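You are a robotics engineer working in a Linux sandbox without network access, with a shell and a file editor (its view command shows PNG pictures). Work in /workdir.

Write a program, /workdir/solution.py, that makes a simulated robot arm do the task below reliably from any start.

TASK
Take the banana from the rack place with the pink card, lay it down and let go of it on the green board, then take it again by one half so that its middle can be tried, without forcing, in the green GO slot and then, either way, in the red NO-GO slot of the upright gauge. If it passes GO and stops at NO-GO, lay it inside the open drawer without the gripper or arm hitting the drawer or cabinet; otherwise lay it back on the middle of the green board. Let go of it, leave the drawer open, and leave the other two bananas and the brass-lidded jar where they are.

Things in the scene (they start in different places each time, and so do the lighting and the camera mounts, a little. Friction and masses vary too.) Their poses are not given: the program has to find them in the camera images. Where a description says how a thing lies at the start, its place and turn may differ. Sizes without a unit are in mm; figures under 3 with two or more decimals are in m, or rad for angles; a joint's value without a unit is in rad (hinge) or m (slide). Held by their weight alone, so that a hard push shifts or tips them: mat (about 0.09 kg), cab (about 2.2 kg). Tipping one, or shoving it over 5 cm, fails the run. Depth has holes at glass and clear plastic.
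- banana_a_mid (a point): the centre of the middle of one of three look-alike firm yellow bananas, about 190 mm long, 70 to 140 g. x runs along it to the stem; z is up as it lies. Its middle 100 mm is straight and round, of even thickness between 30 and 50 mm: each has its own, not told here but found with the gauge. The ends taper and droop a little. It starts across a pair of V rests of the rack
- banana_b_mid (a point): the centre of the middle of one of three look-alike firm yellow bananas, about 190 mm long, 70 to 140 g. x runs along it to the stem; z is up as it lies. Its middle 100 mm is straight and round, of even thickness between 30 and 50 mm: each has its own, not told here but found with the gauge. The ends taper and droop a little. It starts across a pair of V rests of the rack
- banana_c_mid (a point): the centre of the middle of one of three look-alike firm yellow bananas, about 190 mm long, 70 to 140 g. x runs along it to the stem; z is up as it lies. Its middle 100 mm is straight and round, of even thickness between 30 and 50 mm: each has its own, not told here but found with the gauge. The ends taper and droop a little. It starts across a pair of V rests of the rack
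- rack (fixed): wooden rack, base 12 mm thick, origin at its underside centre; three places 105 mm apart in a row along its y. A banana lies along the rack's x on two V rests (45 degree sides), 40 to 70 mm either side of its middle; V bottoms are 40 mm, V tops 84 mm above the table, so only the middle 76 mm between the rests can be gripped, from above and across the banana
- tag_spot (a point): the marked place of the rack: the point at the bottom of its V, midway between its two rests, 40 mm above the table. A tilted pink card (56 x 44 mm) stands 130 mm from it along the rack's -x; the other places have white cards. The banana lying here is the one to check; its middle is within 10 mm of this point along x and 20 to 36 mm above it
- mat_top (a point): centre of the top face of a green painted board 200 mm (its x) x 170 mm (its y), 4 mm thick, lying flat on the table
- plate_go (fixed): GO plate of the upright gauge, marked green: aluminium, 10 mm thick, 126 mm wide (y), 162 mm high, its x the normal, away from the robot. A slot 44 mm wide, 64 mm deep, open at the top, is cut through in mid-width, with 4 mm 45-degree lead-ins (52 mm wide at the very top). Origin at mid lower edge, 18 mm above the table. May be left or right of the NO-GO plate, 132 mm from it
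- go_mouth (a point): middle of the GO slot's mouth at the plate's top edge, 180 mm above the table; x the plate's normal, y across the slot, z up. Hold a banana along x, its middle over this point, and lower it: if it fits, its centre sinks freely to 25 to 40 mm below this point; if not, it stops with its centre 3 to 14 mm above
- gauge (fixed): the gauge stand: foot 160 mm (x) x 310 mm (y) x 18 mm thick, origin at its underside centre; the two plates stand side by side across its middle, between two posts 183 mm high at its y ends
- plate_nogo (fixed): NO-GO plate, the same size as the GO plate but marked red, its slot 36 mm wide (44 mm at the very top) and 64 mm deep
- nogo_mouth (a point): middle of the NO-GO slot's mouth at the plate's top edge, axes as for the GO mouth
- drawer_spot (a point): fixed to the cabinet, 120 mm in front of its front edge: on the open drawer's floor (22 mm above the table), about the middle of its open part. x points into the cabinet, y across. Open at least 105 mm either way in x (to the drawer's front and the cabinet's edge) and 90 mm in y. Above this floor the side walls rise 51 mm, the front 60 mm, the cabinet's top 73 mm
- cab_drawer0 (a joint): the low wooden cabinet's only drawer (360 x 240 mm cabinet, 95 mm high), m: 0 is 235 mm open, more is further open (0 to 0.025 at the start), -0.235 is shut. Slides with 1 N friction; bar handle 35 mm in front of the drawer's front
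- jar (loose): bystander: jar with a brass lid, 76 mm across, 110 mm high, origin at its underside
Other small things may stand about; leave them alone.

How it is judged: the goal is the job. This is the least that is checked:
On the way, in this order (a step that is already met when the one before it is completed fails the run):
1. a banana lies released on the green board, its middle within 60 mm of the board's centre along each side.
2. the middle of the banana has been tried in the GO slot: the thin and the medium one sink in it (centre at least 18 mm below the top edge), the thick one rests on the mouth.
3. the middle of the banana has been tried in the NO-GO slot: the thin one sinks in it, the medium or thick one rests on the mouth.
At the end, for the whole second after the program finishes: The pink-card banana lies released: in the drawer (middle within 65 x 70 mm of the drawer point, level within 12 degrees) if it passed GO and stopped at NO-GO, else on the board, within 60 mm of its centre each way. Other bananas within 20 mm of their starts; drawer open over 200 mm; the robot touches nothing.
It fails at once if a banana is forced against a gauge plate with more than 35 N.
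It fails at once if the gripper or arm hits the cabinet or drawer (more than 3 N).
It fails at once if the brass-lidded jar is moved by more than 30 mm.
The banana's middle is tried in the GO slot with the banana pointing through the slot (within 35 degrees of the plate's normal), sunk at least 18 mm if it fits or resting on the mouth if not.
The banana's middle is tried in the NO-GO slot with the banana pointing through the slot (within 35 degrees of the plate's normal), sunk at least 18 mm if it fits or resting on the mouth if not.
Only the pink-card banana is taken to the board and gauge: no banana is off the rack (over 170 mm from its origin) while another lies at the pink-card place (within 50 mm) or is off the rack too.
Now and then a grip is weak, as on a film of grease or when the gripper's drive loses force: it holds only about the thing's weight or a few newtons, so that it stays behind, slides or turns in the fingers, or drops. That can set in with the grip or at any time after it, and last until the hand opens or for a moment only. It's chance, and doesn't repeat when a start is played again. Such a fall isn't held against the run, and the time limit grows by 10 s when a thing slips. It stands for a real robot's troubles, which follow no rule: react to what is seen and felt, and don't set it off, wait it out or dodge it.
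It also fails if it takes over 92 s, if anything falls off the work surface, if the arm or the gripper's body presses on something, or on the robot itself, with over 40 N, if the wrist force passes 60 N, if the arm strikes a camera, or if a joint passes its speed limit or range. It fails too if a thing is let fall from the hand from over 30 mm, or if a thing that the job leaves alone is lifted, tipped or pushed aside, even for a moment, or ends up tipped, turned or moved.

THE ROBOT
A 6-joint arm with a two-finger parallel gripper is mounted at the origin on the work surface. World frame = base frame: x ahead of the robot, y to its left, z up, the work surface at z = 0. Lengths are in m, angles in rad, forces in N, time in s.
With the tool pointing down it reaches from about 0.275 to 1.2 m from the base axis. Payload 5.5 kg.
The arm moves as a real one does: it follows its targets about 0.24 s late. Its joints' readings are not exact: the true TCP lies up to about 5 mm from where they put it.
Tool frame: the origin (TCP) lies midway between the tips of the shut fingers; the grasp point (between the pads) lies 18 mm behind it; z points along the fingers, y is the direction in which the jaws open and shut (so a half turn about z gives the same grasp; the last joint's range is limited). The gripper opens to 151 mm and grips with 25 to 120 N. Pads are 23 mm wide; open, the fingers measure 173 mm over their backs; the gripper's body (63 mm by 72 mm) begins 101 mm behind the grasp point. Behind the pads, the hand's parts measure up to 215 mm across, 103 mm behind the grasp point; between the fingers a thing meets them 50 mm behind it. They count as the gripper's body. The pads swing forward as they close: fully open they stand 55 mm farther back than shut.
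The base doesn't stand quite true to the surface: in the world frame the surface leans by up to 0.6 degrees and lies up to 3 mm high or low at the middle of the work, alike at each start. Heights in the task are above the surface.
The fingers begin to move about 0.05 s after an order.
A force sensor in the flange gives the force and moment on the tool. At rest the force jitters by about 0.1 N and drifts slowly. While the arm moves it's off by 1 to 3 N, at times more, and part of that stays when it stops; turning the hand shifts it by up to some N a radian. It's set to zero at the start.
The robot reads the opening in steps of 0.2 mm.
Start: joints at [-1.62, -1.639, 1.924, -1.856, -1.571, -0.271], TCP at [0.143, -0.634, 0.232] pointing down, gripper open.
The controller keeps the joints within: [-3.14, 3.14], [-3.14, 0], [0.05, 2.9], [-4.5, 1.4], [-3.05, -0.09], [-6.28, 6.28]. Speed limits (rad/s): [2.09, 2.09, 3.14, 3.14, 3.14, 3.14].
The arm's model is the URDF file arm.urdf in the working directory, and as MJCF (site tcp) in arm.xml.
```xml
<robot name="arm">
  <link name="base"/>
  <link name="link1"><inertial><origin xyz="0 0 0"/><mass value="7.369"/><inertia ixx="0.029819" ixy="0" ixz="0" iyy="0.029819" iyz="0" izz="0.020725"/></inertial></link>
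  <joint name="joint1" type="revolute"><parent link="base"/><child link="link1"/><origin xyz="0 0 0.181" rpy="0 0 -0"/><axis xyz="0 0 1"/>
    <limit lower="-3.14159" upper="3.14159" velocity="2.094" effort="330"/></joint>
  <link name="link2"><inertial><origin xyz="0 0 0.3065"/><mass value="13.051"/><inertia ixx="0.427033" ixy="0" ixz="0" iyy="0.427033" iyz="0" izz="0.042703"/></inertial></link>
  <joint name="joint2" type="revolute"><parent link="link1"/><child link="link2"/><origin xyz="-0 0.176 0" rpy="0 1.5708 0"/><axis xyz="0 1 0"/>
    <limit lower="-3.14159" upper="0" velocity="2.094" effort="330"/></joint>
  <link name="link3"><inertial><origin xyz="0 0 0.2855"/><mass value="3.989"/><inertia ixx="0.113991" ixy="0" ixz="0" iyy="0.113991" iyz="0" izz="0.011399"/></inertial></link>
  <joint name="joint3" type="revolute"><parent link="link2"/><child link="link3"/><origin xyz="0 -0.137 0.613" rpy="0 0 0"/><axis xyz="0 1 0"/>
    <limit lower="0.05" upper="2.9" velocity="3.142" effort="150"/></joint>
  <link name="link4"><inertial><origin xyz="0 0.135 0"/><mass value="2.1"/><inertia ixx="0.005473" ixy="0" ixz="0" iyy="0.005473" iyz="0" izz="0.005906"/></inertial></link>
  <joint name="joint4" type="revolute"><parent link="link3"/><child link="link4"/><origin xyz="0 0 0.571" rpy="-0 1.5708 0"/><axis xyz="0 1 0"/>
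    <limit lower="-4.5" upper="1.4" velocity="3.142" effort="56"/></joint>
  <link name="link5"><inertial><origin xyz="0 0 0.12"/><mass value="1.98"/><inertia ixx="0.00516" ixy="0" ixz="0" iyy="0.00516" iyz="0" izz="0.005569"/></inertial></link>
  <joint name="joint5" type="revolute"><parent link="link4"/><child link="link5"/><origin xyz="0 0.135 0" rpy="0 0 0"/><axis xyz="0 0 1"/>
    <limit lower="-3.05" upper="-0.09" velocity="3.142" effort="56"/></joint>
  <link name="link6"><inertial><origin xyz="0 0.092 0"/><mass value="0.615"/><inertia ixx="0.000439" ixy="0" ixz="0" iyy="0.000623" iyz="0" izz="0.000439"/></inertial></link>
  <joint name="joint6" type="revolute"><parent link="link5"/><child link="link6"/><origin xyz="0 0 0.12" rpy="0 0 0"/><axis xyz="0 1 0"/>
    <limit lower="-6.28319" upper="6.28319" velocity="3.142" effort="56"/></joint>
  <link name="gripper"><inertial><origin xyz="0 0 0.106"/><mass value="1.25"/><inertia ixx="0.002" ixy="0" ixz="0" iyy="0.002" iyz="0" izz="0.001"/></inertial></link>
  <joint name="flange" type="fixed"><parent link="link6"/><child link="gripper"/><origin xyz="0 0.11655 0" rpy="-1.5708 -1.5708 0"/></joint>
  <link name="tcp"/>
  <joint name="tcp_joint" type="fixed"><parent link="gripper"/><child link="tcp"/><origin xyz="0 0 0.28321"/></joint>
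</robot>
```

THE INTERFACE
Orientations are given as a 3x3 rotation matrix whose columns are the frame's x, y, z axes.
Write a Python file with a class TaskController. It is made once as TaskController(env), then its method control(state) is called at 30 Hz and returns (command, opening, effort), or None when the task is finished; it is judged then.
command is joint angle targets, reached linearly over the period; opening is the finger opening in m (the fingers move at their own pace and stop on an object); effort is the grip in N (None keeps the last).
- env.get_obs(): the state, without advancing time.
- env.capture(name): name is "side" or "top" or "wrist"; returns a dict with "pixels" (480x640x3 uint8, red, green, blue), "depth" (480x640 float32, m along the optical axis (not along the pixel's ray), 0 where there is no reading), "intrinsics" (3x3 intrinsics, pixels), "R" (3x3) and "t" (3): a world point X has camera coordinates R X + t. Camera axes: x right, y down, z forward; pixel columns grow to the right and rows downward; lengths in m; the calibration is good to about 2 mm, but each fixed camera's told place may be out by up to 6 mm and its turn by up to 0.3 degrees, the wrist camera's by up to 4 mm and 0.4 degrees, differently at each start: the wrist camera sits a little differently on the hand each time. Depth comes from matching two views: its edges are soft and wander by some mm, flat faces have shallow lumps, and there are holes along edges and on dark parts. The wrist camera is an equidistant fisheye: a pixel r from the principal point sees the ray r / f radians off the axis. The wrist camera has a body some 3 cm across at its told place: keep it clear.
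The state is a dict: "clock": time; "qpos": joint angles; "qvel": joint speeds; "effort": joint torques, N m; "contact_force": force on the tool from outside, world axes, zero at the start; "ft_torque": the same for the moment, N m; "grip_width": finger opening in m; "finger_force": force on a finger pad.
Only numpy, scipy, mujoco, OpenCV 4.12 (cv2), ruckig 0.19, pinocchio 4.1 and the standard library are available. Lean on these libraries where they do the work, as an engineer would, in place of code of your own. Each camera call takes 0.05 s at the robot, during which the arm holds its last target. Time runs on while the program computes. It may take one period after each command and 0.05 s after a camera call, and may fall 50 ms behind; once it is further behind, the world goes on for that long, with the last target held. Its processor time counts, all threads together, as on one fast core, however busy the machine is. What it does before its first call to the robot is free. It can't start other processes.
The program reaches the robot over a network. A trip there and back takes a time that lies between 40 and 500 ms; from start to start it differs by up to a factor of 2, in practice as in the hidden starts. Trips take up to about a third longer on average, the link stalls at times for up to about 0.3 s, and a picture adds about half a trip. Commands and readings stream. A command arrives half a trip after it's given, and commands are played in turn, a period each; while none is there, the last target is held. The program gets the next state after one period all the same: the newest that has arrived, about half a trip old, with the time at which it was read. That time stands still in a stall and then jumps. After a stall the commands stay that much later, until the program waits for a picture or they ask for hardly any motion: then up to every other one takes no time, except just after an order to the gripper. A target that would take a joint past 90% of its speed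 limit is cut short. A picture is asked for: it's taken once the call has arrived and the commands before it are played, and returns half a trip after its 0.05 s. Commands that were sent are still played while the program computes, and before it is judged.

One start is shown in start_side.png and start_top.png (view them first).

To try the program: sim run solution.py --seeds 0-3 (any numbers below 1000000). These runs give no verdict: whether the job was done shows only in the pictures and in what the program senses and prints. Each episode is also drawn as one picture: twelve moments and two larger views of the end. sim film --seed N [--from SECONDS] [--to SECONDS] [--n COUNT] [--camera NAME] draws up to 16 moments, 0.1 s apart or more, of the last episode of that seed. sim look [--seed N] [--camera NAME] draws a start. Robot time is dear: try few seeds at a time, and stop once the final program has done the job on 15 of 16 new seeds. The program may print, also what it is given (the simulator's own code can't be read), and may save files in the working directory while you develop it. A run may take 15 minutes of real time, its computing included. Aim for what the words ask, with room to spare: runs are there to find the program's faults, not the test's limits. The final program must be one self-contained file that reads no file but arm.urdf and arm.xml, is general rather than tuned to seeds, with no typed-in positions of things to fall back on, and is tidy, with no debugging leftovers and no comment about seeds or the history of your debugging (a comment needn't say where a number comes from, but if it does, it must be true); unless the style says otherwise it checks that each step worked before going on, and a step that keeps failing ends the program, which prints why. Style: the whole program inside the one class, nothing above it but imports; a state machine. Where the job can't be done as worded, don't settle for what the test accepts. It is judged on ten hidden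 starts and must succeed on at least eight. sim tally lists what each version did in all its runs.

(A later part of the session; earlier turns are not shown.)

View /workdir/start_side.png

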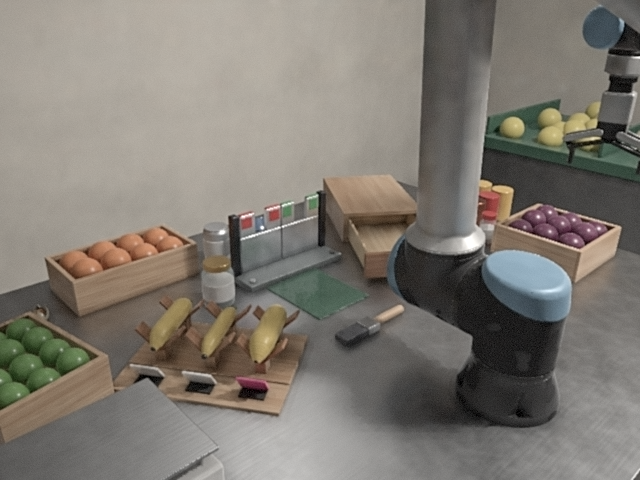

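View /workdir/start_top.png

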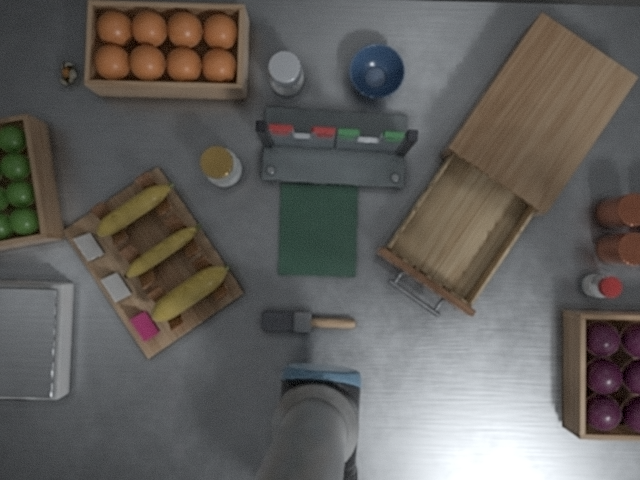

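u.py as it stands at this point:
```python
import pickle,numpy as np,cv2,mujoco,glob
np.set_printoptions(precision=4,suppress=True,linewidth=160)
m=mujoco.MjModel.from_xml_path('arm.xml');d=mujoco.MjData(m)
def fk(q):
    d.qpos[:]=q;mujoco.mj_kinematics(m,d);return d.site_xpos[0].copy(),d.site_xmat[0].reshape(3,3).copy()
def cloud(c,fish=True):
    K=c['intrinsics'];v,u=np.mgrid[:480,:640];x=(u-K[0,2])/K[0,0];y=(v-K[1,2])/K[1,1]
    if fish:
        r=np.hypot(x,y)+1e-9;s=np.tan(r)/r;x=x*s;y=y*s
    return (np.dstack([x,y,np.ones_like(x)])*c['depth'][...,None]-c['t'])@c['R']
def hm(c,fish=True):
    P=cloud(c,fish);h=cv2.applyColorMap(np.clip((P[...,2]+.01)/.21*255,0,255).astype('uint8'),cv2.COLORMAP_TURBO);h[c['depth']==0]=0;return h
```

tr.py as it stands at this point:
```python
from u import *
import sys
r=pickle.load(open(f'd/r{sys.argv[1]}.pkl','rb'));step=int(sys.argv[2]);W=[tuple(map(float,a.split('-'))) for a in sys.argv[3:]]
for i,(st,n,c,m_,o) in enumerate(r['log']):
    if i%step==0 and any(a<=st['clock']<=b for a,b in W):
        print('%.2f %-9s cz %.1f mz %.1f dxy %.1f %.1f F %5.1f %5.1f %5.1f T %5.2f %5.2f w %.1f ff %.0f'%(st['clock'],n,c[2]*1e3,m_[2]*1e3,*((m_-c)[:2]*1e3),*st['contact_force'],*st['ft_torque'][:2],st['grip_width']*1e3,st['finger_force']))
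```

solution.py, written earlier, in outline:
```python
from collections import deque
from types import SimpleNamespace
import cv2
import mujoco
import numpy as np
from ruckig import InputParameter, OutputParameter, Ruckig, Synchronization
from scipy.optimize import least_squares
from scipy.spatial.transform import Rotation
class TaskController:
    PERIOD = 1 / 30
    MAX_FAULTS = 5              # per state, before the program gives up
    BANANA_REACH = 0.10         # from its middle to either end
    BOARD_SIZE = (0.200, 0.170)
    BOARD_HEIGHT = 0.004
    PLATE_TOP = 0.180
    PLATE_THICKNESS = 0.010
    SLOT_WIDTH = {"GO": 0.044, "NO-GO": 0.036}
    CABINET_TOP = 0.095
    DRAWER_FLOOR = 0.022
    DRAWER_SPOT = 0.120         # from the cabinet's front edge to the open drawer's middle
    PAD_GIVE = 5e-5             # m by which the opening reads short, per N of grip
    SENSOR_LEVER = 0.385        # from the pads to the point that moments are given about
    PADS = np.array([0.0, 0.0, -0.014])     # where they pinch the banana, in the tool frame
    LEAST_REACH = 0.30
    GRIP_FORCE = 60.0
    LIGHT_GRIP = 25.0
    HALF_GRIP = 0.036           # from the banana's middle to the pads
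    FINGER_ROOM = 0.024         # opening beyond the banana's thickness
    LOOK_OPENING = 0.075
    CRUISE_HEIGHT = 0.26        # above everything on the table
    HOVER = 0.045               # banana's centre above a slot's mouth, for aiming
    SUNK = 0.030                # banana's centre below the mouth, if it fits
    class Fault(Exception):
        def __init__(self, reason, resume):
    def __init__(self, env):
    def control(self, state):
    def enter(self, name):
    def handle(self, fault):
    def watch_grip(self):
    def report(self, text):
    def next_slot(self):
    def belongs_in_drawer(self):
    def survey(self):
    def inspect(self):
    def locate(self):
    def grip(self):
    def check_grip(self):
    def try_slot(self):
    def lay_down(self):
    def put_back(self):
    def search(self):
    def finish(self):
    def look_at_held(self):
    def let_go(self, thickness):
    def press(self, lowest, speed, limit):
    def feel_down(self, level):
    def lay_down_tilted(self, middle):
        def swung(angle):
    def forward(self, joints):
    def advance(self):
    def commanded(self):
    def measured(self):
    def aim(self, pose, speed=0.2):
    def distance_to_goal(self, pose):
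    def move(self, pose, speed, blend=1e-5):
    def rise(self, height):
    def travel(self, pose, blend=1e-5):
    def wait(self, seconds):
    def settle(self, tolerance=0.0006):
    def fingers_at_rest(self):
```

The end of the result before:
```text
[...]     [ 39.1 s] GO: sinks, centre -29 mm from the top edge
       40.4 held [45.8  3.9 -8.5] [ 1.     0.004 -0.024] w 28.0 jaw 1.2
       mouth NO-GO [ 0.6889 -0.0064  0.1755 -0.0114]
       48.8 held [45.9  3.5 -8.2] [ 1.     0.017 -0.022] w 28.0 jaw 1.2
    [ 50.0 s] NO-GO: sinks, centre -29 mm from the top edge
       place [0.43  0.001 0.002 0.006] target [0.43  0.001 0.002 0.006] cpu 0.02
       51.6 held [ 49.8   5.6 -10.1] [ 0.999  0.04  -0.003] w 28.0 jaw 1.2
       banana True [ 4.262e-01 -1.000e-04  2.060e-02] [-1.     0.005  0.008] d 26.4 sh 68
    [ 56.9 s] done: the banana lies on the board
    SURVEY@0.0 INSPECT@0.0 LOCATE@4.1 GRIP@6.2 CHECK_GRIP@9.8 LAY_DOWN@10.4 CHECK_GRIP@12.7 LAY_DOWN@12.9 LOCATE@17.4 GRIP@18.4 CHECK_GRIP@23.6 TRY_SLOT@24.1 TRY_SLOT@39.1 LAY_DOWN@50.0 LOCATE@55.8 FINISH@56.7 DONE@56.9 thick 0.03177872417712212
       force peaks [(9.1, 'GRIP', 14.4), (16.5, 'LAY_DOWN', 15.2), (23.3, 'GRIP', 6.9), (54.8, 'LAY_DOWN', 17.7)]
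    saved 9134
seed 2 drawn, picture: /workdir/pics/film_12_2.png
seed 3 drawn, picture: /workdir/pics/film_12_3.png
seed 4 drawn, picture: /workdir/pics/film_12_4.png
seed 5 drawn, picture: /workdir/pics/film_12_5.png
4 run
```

```bash
cd /workdir; ls -la d; cat > mk.py <<'E'
from u import *
import solution,sys
def load(k):
    r=pickle.load(open(f'd/r{k}.pkl','rb'))
    for c in r['caps']: c[3]['depth']=c[3]['depth'].astype('float32')/(2e4 if c[3]['depth'].dtype=='uint16' else 1)
    return r
class Env:
    def __init__(s,r): s.r=r
    def get_obs(s): return s.r['log'][0][0]
    def capture(s,n): return s.cur
def ctl(r):
    e=Env(r);c=solution.TaskController(e);w=r['caps'][0][3]
    p,R=c.forward(r['log'][0][0]['qpos']);c.mount=(R.T@w['R'].T,R.T@(-w['R'].T@w['t']-p))
    def shot(i):
        e.cur=r['caps'][i][3];return c.capture(r['caps'][i][2])
    return c,shot
if __name__=='__main__':
    rows=[]
    for k,idx in ((13655,(4,)),(9134,(4,5,7,8,10,12)),(13627,(5,))):
        r=load(k);c,shot=ctl(r)
        for i in idx:
            s=shot(i);m=c.yellow_but_others(s);im=s.rgb[...,::-1].copy();im[m&~c.grow(m,-1)]=(255,0,0)
            h=cv2.applyColorMap(np.clip((s.hue.astype(int)-10)*12,0,255).astype('uint8'),cv2.COLORMAP_TURBO)
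            rows.append(np.vstack([im[:400,150:450],h[:400,150:450],hm(r['caps'][i][3])[:400,150:450]]))
    cv2.imwrite('m.png',np.hstack(rows))
E
python mk.py
```

View /workdir/m.png

```bash
cd /workdir; sim film --seed 2 --from 68 --to 75 --n 12 --camera wrist
```

```text
total 285548
drwxr-xr-x 2 agent agent     4096 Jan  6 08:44 .
drwxr-xr-x 4 agent agent     4096 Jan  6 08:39 ..
-rw-r--r-- 1 agent agent 67108864 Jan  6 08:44 r10360.pkl
-rw-r--r-- 1 agent agent 35216901 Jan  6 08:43 r13627.pkl
-rw-r--r-- 1 agent agent 19591153 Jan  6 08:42 r13655.pkl
-rw-r--r-- 1 agent agent 28543187 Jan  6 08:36 r24439.pkl
-rw-r--r-- 1 agent agent 28726060 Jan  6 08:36 r2652.pkl
-rw-r--r-- 1 agent agent 39568875 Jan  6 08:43 r9134.pkl
-rw-r--r-- 1 agent agent  6453016 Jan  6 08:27 s0.pkl
-rw-r--r-- 1 agent agent  6453016 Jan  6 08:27 s1.pkl
-rw-r--r-- 1 agent agent 15178808 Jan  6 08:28 v10360.pkl
-rw-r--r-- 1 agent agent 15178808 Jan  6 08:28 v13655.pkl
-rw-r--r-- 1 agent agent 15178808 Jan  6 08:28 v24439.pkl
-rw-r--r-- 1 agent agent 15178808 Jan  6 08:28 v2652.pkl
```

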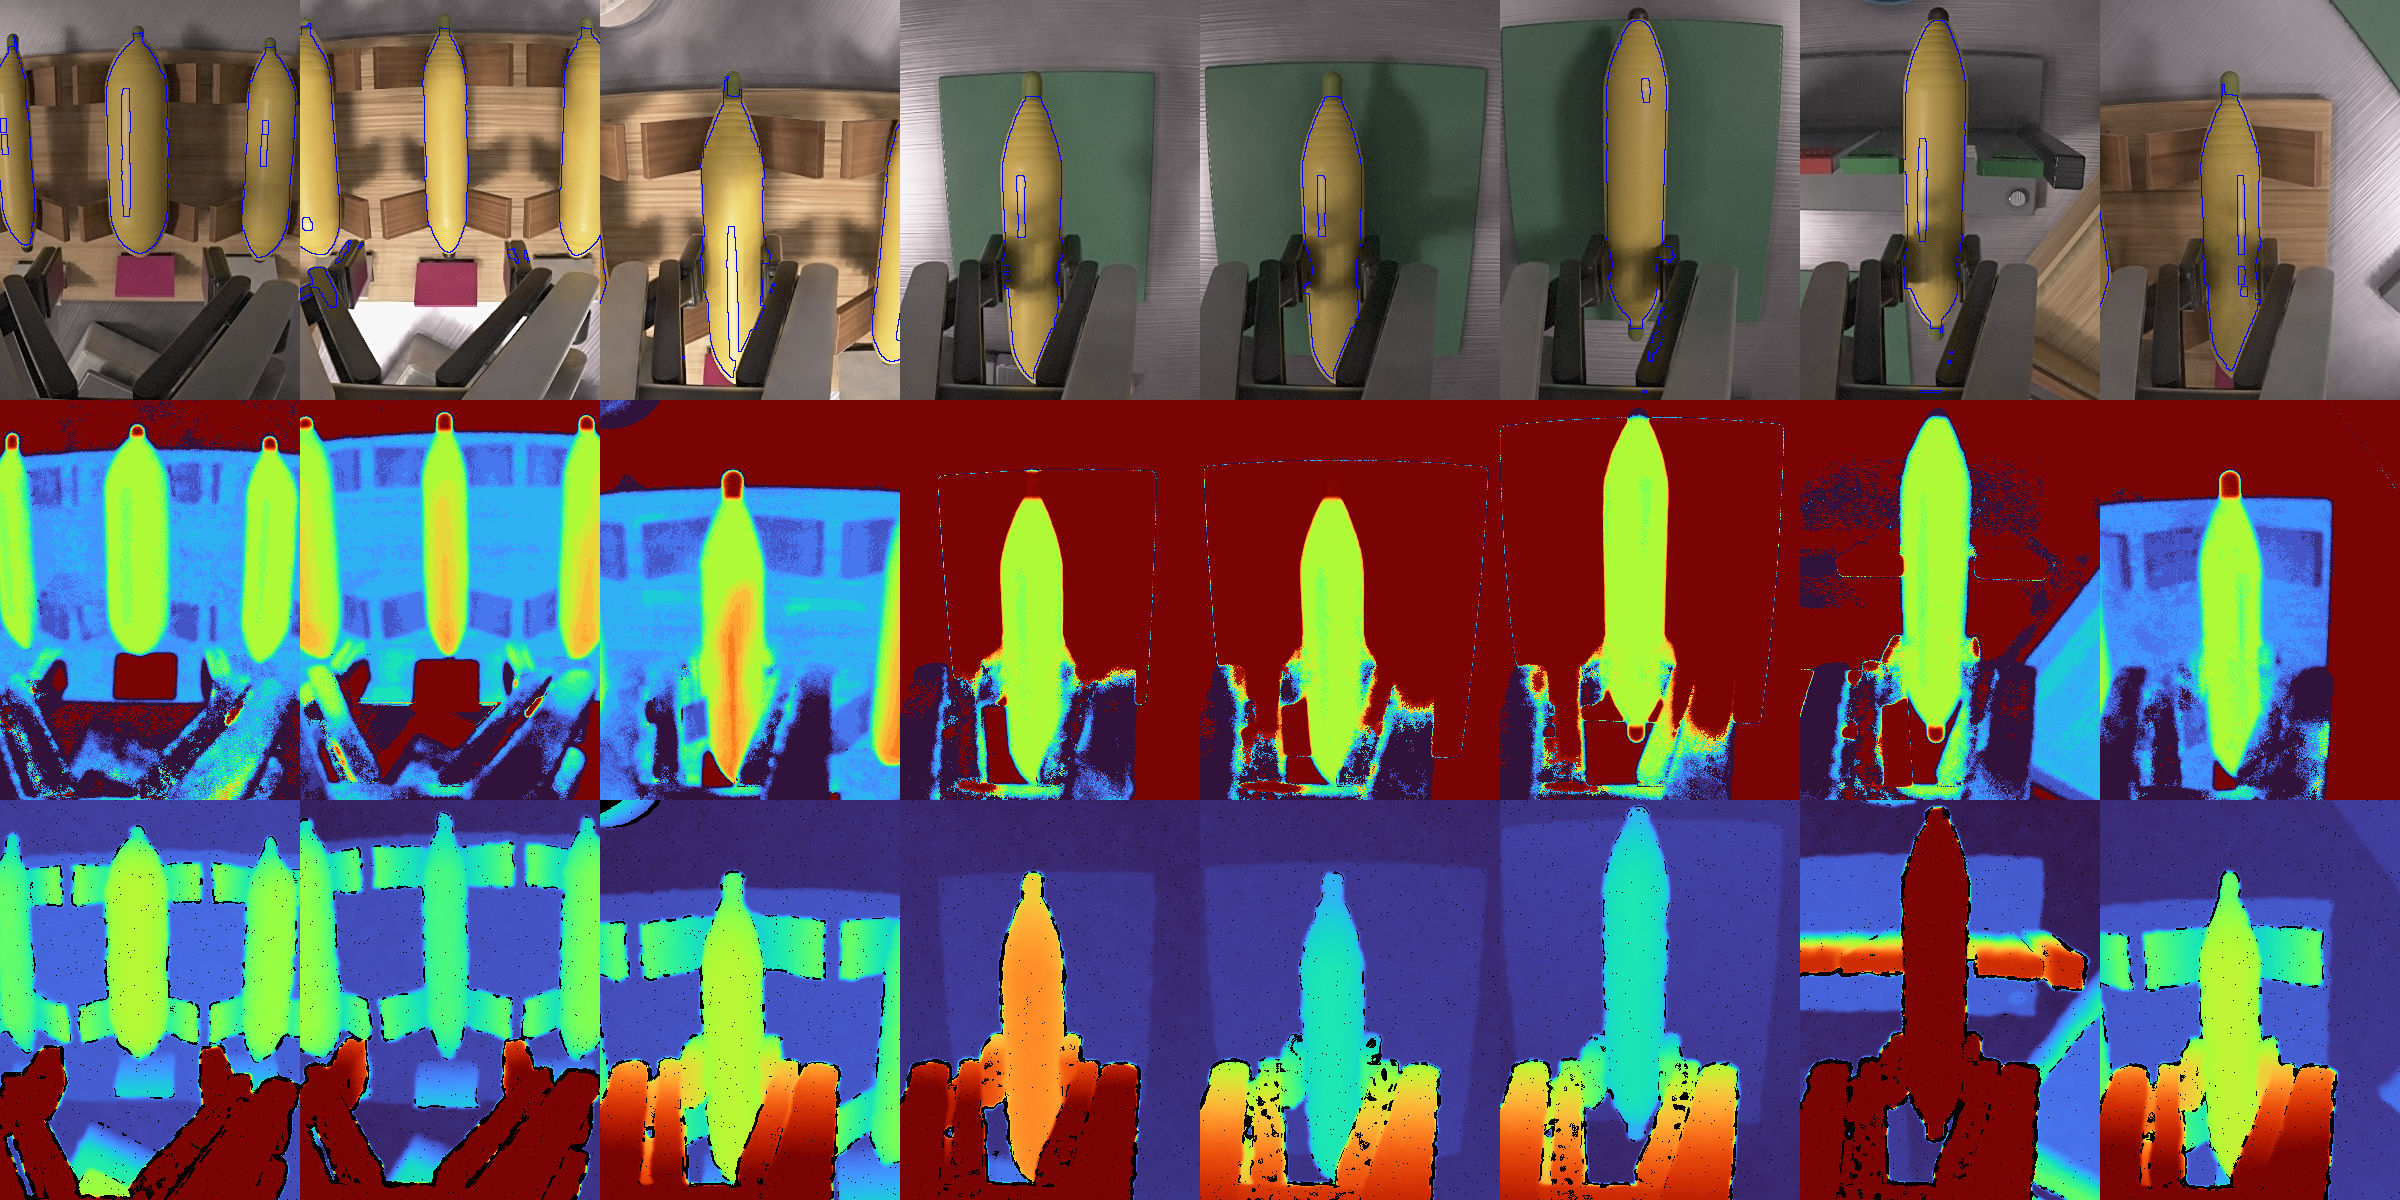

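```text
picture: /workdir/pics/part_0_2.png
```

View /workdir/pics/part_0_2.png

```bash
cd /workdir; python tr.py 13655 1 8.2-9.0;  python tr.py 13627 1 8.4-9.3 14.9-15.6; python tr.py 9134 1 22.8-23.6
```

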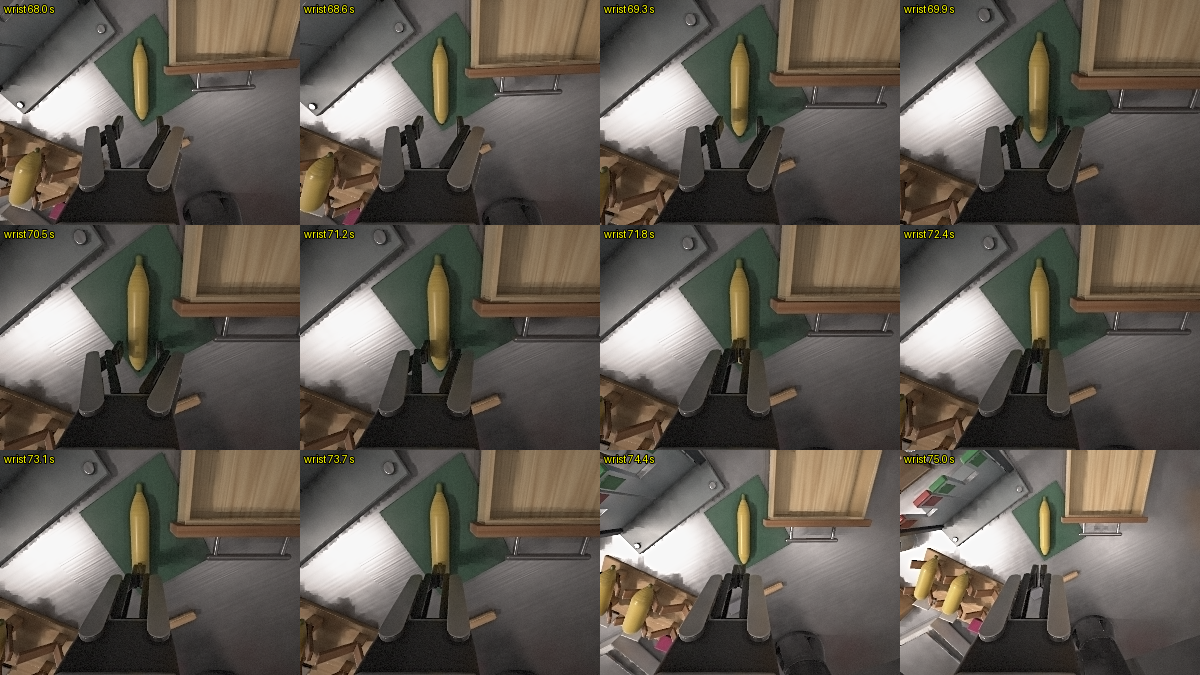

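```text
8.20 GRIP      cz 71.0 mz 72.8 dxy -0.0 -0.0 F  -0.6  -0.4  -0.8 T -0.03  0.04 w 58.9 ff 0
8.22 GRIP      cz 71.0 mz 72.5 dxy -0.0 -0.0 F  -0.7  -0.3  -0.9 T -0.03  0.04 w 58.9 ff 0
8.27 GRIP      cz 71.0 mz 72.1 dxy -0.0 -0.0 F  -0.3  -0.3  -0.5 T -0.03  0.04 w 58.9 ff 0
8.29 GRIP      cz 71.0 mz 71.9 dxy -0.0 -0.0 F  -0.5  -0.1  -0.6 T -0.03  0.04 w 58.9 ff 0
8.33 GRIP      cz 71.0 mz 71.7 dxy -0.0 -0.0 F  -0.1  -0.4  -0.7 T -0.03  0.04 w 58.9 ff 0
8.38 GRIP      cz 71.0 mz 71.5 dxy -0.0 -0.0 F  -0.6  -0.3  -0.6 T -0.03  0.05 w 58.9 ff 0
8.39 GRIP      cz 71.0 mz 71.4 dxy -0.0 -0.0 F  -0.5  -0.7  -0.3 T -0.03  0.03 w 58.9 ff 0
8.42 GRIP      cz 71.0 mz 71.4 dxy -0.0 -0.0 F  -0.5  -0.5  -0.8 T -0.03  0.04 w 58.9 ff 0
8.46 GRIP      cz 71.0 mz 71.3 dxy -0.0 -0.0 F  -0.8  -0.4  -0.2 T -0.03  0.04 w 58.9 ff 0
8.50 GRIP      cz 71.0 mz 71.2 dxy 0.1 0.0 F   9.5   6.5   3.4 T  2.90 -4.51 w 55.3 ff 7
8.53 GRIP      cz 71.0 mz 72.2 dxy 1.5 0.8 F  17.3  13.5   9.4 T  5.50 -7.04 w 50.2 ff 11
8.57 GRIP      cz 71.0 mz 73.3 dxy 3.1 1.6 F  13.8  14.3  11.8 T  5.26 -5.07 w 45.2 ff 27
8.60 GRIP      cz 71.0 mz 73.5 dxy 3.2 1.6 F  11.0  10.0  13.2 T  3.88 -4.45 w 45.2 ff 27
8.63 GRIP      cz 71.0 mz 73.5 dxy 3.1 1.5 F  11.2  10.6  11.8 T  4.00 -4.66 w 45.2 ff 27
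8.68 GRIP      cz 71.0 mz 73.5 dxy 3.1 1.5 F  11.3  10.5  12.0 T  3.99 -4.68 w 45.2 ff 27
8.70 GRIP      cz 71.0 mz 73.5 dxy 3.1 1.5 F  11.1  10.2  12.2 T  3.97 -4.66 w 45.2 ff 27
8.73 GRIP      cz 71.0 mz 73.5 dxy 3.1 1.5 F  11.0  10.1  12.5 T  3.97 -4.64 w 45.2 ff 27
8.77 GRIP      cz 71.0 mz 73.5 dxy 3.1 1.5 F  11.2  10.1  12.5 T  3.96 -4.62 w 45.2 ff 27
8.80 GRIP      cz 71.0 mz 73.5 dxy 3.1 1.5 F  11.1  10.4  12.7 T  3.95 -4.60 w 45.2 ff 27
8.83 GRIP      cz 71.0 mz 73.5 dxy 3.2 1.5 F  10.9  10.0  13.1 T  3.96 -4.60 w 45.2 ff 27
8.85 GRIP      cz 71.0 mz 73.5 dxy 3.1 1.5 F   9.7   7.5   6.1 T  2.98 -3.83 w 46.8 ff 6
8.91 GRIP      cz 71.0 mz 72.0 dxy 1.1 0.5 F  -1.4  -0.4  -1.6 T -0.10  0.19 w 55.8 ff 0
8.93 GRIP      cz 71.0 mz 71.6 dxy 0.7 0.3 F  -0.8  -0.5  -1.4 T -0.09  0.17 w 57.8 ff 0
8.96 GRIP      cz 71.0 mz 71.3 dxy 0.2 0.1 F  -0.2   0.1  -1.0 T -0.05  0.10 w 58.9 ff 0
9.00 GRIP      cz 71.0 mz 71.1 dxy 0.0 0.0 F   0.4   0.0  -0.9 T -0.04  0.05 w 58.9 ff 0
8.42 GRIP      cz 53.9 mz 54.3 dxy -0.0 -0.0 F   2.1  -0.4   0.2 T -0.02 -0.03 w 52.6 ff 0
8.45 GRIP      cz 53.9 mz 54.3 dxy -0.0 0.0 F   2.3  -0.3   0.1 T -0.03 -0.04 w 52.6 ff 0
8.47 GRIP      cz 53.9 mz 54.2 dxy -0.0 -0.0 F   2.3  -0.3   0.1 T -0.04 -0.03 w 52.6 ff 0
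8.51 GRIP      cz 53.9 mz 54.1 dxy -0.0 -0.0 F   2.5  -0.1   0.1 T -0.03 -0.04 w 51.1 ff 0
8.55 GRIP      cz 53.9 mz 54.1 dxy -0.0 -0.0 F   2.4  -0.4   0.0 T -0.04 -0.04 w 45.0 ff 0
8.57 GRIP      cz 53.9 mz 54.1 dxy -0.0 -0.0 F   2.2  -0.4  -0.1 T -0.03 -0.04 w 42.3 ff 0
8.61 GRIP      cz 53.9 mz 54.0 dxy -0.0 -0.0 F   2.4  -0.5   0.1 T -0.04 -0.03 w 35.6 ff 0
8.65 GRIP      cz 53.9 mz 53.9 dxy -0.2 -0.2 F  -6.6  -5.7  15.6 T -1.80  3.19 w 30.5 ff 23
8.68 GRIP      cz 53.9 mz 54.1 dxy -0.1 -0.2 F  -6.5  -4.5  13.2 T -1.48  3.40 w 30.5 ff 24
8.72 GRIP      cz 53.9 mz 54.1 dxy -0.1 -0.2 F  -6.3  -4.5  12.2 T -1.54  3.22 w 30.5 ff 24
8.74 GRIP      cz 53.9 mz 54.1 dxy -0.1 -0.2 F  -6.1  -4.9  12.0 T -1.53  3.22 w 30.5 ff 24
8.78 GRIP      cz 54.0 mz 54.1 dxy -0.1 -0.2 F  -6.1  -4.7  12.5 T -1.54  3.23 w 30.5 ff 24
8.81 GRIP      cz 54.5 mz 54.1 dxy -0.1 -0.2 F  -6.5  -5.1  12.5 T -1.55  3.25 w 30.5 ff 24
8.83 GRIP      cz 55.9 mz 54.1 dxy -0.1 -0.2 F  -6.5  -4.7  12.7 T -1.55  3.27 w 30.5 ff 24
8.88 GRIP      cz 58.4 mz 54.1 dxy -0.1 -0.2 F  -6.2  -5.1  12.4 T -1.55  3.29 w 30.5 ff 24
8.92 GRIP      cz 61.5 mz 54.1 dxy -0.1 -0.2 F  -6.3  -4.4  12.6 T -1.56  3.29 w 30.5 ff 24
8.94 GRIP      cz 64.8 mz 54.1 dxy -0.1 -0.2 F  -6.5  -4.5  12.1 T -1.55  3.28 w 30.5 ff 24
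8.98 GRIP      cz 68.1 mz 54.1 dxy -0.1 -0.2 F  -5.8  -4.9  10.9 T -1.55  3.01 w 30.5 ff 24
9.01 GRIP      cz 71.5 mz 54.2 dxy -0.1 -0.2 F  -4.4  -4.9   8.2 T -1.51  2.48 w 30.5 ff 24
9.04 GRIP      cz 74.8 mz 54.5 dxy -0.2 -0.3 F  -5.3  -6.8   8.9 T -2.22  2.75 w 28.2 ff 60
9.08 GRIP      cz 77.8 mz 55.0 dxy -0.3 -0.3 F   2.5  -0.6  -1.7 T  0.02 -0.05 w 28.0 ff 61
9.12 GRIP      cz 80.2 mz 55.9 dxy -0.3 -0.1 F   2.5  -1.4  -1.3 T -0.02 -0.03 w 28.0 ff 61
9.15 GRIP      cz 81.4 mz 57.2 dxy -0.3 -0.0 F   2.4  -0.3  -1.4 T -0.03 -0.01 w 28.0 ff 61
9.18 GRIP      cz 81.9 mz 58.8 dxy -0.3 -0.0 F   1.3  -0.4  -1.6 T -0.04 -0.00 w 28.0 ff 61
9.21 GRIP      cz 81.9 mz 60.3 dxy -0.3 -0.0 F   2.0  -0.4  -1.0 T -0.04 -0.01 w 28.0 ff 61
9.25 CHECK_GRIP cz 81.9 mz 63.1 dxy -0.2 -0.0 F   2.3  -1.3  -2.2 T -0.05 -0.02 w 28.0 ff 61
9.28 CHECK_GRIP cz 81.9 mz 65.5 dxy -0.1 -0.0 F   2.3  -1.6  -2.9 T -0.08 -0.01 w 28.0 ff 61
14.90 LAY_DOWN  cz 11.6 mz 12.9 dxy -0.1 0.1 F   4.7  -1.1  -0.8 T -0.04 -0.10 w 28.0 ff 61
14.93 LAY_DOWN  cz 11.4 mz 12.8 dxy -0.1 0.1 F   4.7  -1.0  -0.7 T -0.05 -0.10 w 28.0 ff 61
14.97 LAY_DOWN  cz 11.3 mz 12.6 dxy -0.1 0.1 F   4.8  -1.5  -0.8 T -0.05 -0.11 w 28.0 ff 61
15.01 LAY_DOWN  cz 11.2 mz 12.5 dxy -0.1 0.1 F   4.5  -1.4  -0.7 T -0.05 -0.10 w 28.0 ff 61
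15.04 LAY_DOWN  cz 11.0 mz 12.4 dxy -0.1 0.1 F   4.8  -1.7  -0.6 T -0.06 -0.09 w 28.0 ff 61
15.07 LAY_DOWN  cz 10.9 mz 12.2 dxy -0.1 0.1 F   4.7  -1.6  -0.2 T -0.04 -0.15 w 28.0 ff 61
15.11 LAY_DOWN  cz 10.9 mz 12.1 dxy -0.1 0.0 F   3.6  -1.1   3.9 T  0.15  0.28 w 28.0 ff 62
15.14 LAY_DOWN  cz 11.2 mz 12.1 dxy 0.1 -0.0 F   3.9  -0.8   5.2 T  0.18  0.32 w 28.0 ff 62
15.18 LAY_DOWN  cz 11.7 mz 12.1 dxy 0.2 -0.1 F   3.3  -0.8   7.4 T  0.24  0.45 w 28.0 ff 62
15.20 LAY_DOWN  cz 12.1 mz 12.1 dxy 0.3 -0.2 F   3.2  -1.0   9.1 T  0.29  0.53 w 28.0 ff 62
15.24 LAY_DOWN  cz 12.1 mz 12.0 dxy 0.4 -0.2 F   2.7  -0.6  11.0 T  0.38  0.65 w 28.0 ff 62
15.28 LAY_DOWN  cz 12.1 mz 11.9 dxy 0.4 -0.2 F   4.7  -2.2  -0.5 T -0.09 -0.12 w 30.7 ff 20
15.31 LAY_DOWN  cz 12.1 mz 11.6 dxy 0.2 -0.1 F   4.8  -1.3  -0.4 T -0.03 -0.07 w 35.6 ff 0
15.34 LAY_DOWN  cz 12.1 mz 11.4 dxy 0.0 -0.0 F   4.7  -1.6   0.5 T -0.04 -0.08 w 41.0 ff 0
15.38 LAY_DOWN  cz 12.1 mz 11.4 dxy -0.0 0.0 F   4.3  -1.5   0.5 T -0.05 -0.09 w 46.4 ff 0
15.41 LAY_DOWN  cz 12.1 mz 11.5 dxy -0.0 0.0 F   4.4  -1.4   0.6 T -0.05 -0.09 w 51.5 ff 0
15.43 LAY_DOWN  cz 12.1 mz 11.5 dxy -0.0 0.0 F   4.4  -1.1   0.6 T -0.04 -0.09 w 54.2 ff 0
15.47 LAY_DOWN  cz 12.1 mz 11.7 dxy -0.0 0.0 F   4.5  -1.3   0.3 T -0.05 -0.11 w 55.6 ff 0
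15.51 LAY_DOWN  cz 12.1 mz 11.7 dxy -0.0 0.0 F   4.5  -1.5  -0.1 T -0.05 -0.10 w 55.6 ff 0
15.53 LAY_DOWN  cz 12.1 mz 11.8 dxy 0.0 -0.0 F   4.4  -1.6  -0.0 T -0.06 -0.11 w 55.6 ff 0
15.57 LAY_DOWN  cz 12.1 mz 11.9 dxy 0.0 -0.0 F   4.5  -1.3   0.3 T -0.05 -0.11 w 55.6 ff 0
15.60 LAY_DOWN  cz 12.2 mz 11.9 dxy 0.0 -0.0 F   4.4  -1.4   0.6 T -0.05 -0.11 w 55.6 ff 0
22.82 GRIP      cz 12.2 mz 12.5 dxy -0.0 0.0 F   3.8  -2.4   0.3 T -0.18 -0.22 w 55.8 ff 0
22.85 GRIP      cz 12.2 mz 12.4 dxy -0.0 0.0 F   3.9  -2.3   0.6 T -0.18 -0.22 w 55.8 ff 0
22.87 GRIP      cz 12.2 mz 12.4 dxy -0.0 0.0 F   4.0  -2.6   0.6 T -0.18 -0.23 w 55.8 ff 0
22.90 GRIP      cz 12.2 mz 12.3 dxy -0.0 0.0 F   4.1  -2.7   0.4 T -0.18 -0.24 w 54.2 ff 0
22.94 GRIP      cz 12.2 mz 12.3 dxy -0.0 0.0 F   3.9  -2.7  -0.5 T -0.19 -0.22 w 48.2 ff 0
22.98 GRIP      cz 12.2 mz 12.3 dxy -0.0 -0.0 F   4.1  -2.7   0.1 T -0.19 -0.24 w 42.8 ff 0
23.01 GRIP      cz 12.2 mz 12.2 dxy 0.0 0.0 F   5.0  -1.0   0.3 T  0.09 -0.41 w 37.4 ff 0
23.02 GRIP      cz 12.2 mz 12.2 dxy 0.0 0.0 F   4.3  -2.1   0.3 T -0.06 -0.24 w 36.1 ff 0
23.02 GRIP      cz 12.2 mz 12.2 dxy 0.0 0.0 F   4.3  -2.1   0.3 T -0.06 -0.24 w 36.1 ff 0
23.11 GRIP      cz 12.2 mz 12.5 dxy 0.3 -0.1 F   3.0  -1.9   5.9 T  0.13  0.31 w 30.5 ff 24
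23.15 GRIP      cz 12.2 mz 12.5 dxy 0.3 -0.1 F   2.5  -1.9   6.5 T  0.12  0.32 w 30.5 ff 24
23.18 GRIP      cz 12.2 mz 12.5 dxy 0.3 -0.1 F   2.4  -1.7   6.6 T  0.14  0.34 w 30.5 ff 24
23.21 GRIP      cz 12.7 mz 12.5 dxy 0.3 -0.1 F   2.5  -1.7   6.4 T  0.13  0.36 w 30.5 ff 24
23.23 GRIP      cz 14.2 mz 12.5 dxy 0.3 -0.1 F   2.2  -1.8   6.6 T  0.15  0.37 w 30.5 ff 24
23.28 GRIP      cz 16.6 mz 12.5 dxy 0.3 -0.1 F   2.4  -2.0   7.2 T  0.14  0.38 w 30.5 ff 24
23.32 GRIP      cz 19.7 mz 12.5 dxy 0.3 -0.1 F   2.2  -1.5   7.0 T  0.15  0.40 w 30.5 ff 24
23.36 GRIP      cz 23.0 mz 12.5 dxy 0.3 -0.1 F   2.5  -1.7   6.9 T  0.15  0.39 w 30.5 ff 24
23.38 GRIP      cz 26.4 mz 12.5 dxy 0.3 -0.1 F   2.4  -1.8   6.5 T  0.13  0.32 w 30.5 ff 24
23.42 GRIP      cz 29.7 mz 12.5 dxy 0.3 -0.1 F   3.2  -2.0   4.5 T  0.00  0.05 w 30.5 ff 24
23.45 GRIP      cz 33.0 mz 12.7 dxy 0.4 -0.1 F   5.8  -1.8   7.2 T -0.04 -0.35 w 28.0 ff 61
23.49 GRIP      cz 36.1 mz 13.3 dxy 0.4 -0.2 F   3.8  -2.8  -1.5 T -0.19 -0.27 w 28.0 ff 61
23.52 GRIP      cz 38.4 mz 13.6 dxy 0.1 -0.1 F   3.5  -2.0  -2.2 T -0.15 -0.20 w 28.0 ff 61
23.56 GRIP      cz 39.7 mz 14.8 dxy -0.2 0.1 F   3.5  -2.4  -2.6 T -0.14 -0.21 w 28.0 ff 61
23.57 GRIP      cz 40.1 mz 15.4 dxy -0.2 0.1 F   3.6  -3.0  -2.1 T -0.15 -0.24 w 28.0 ff 61
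```

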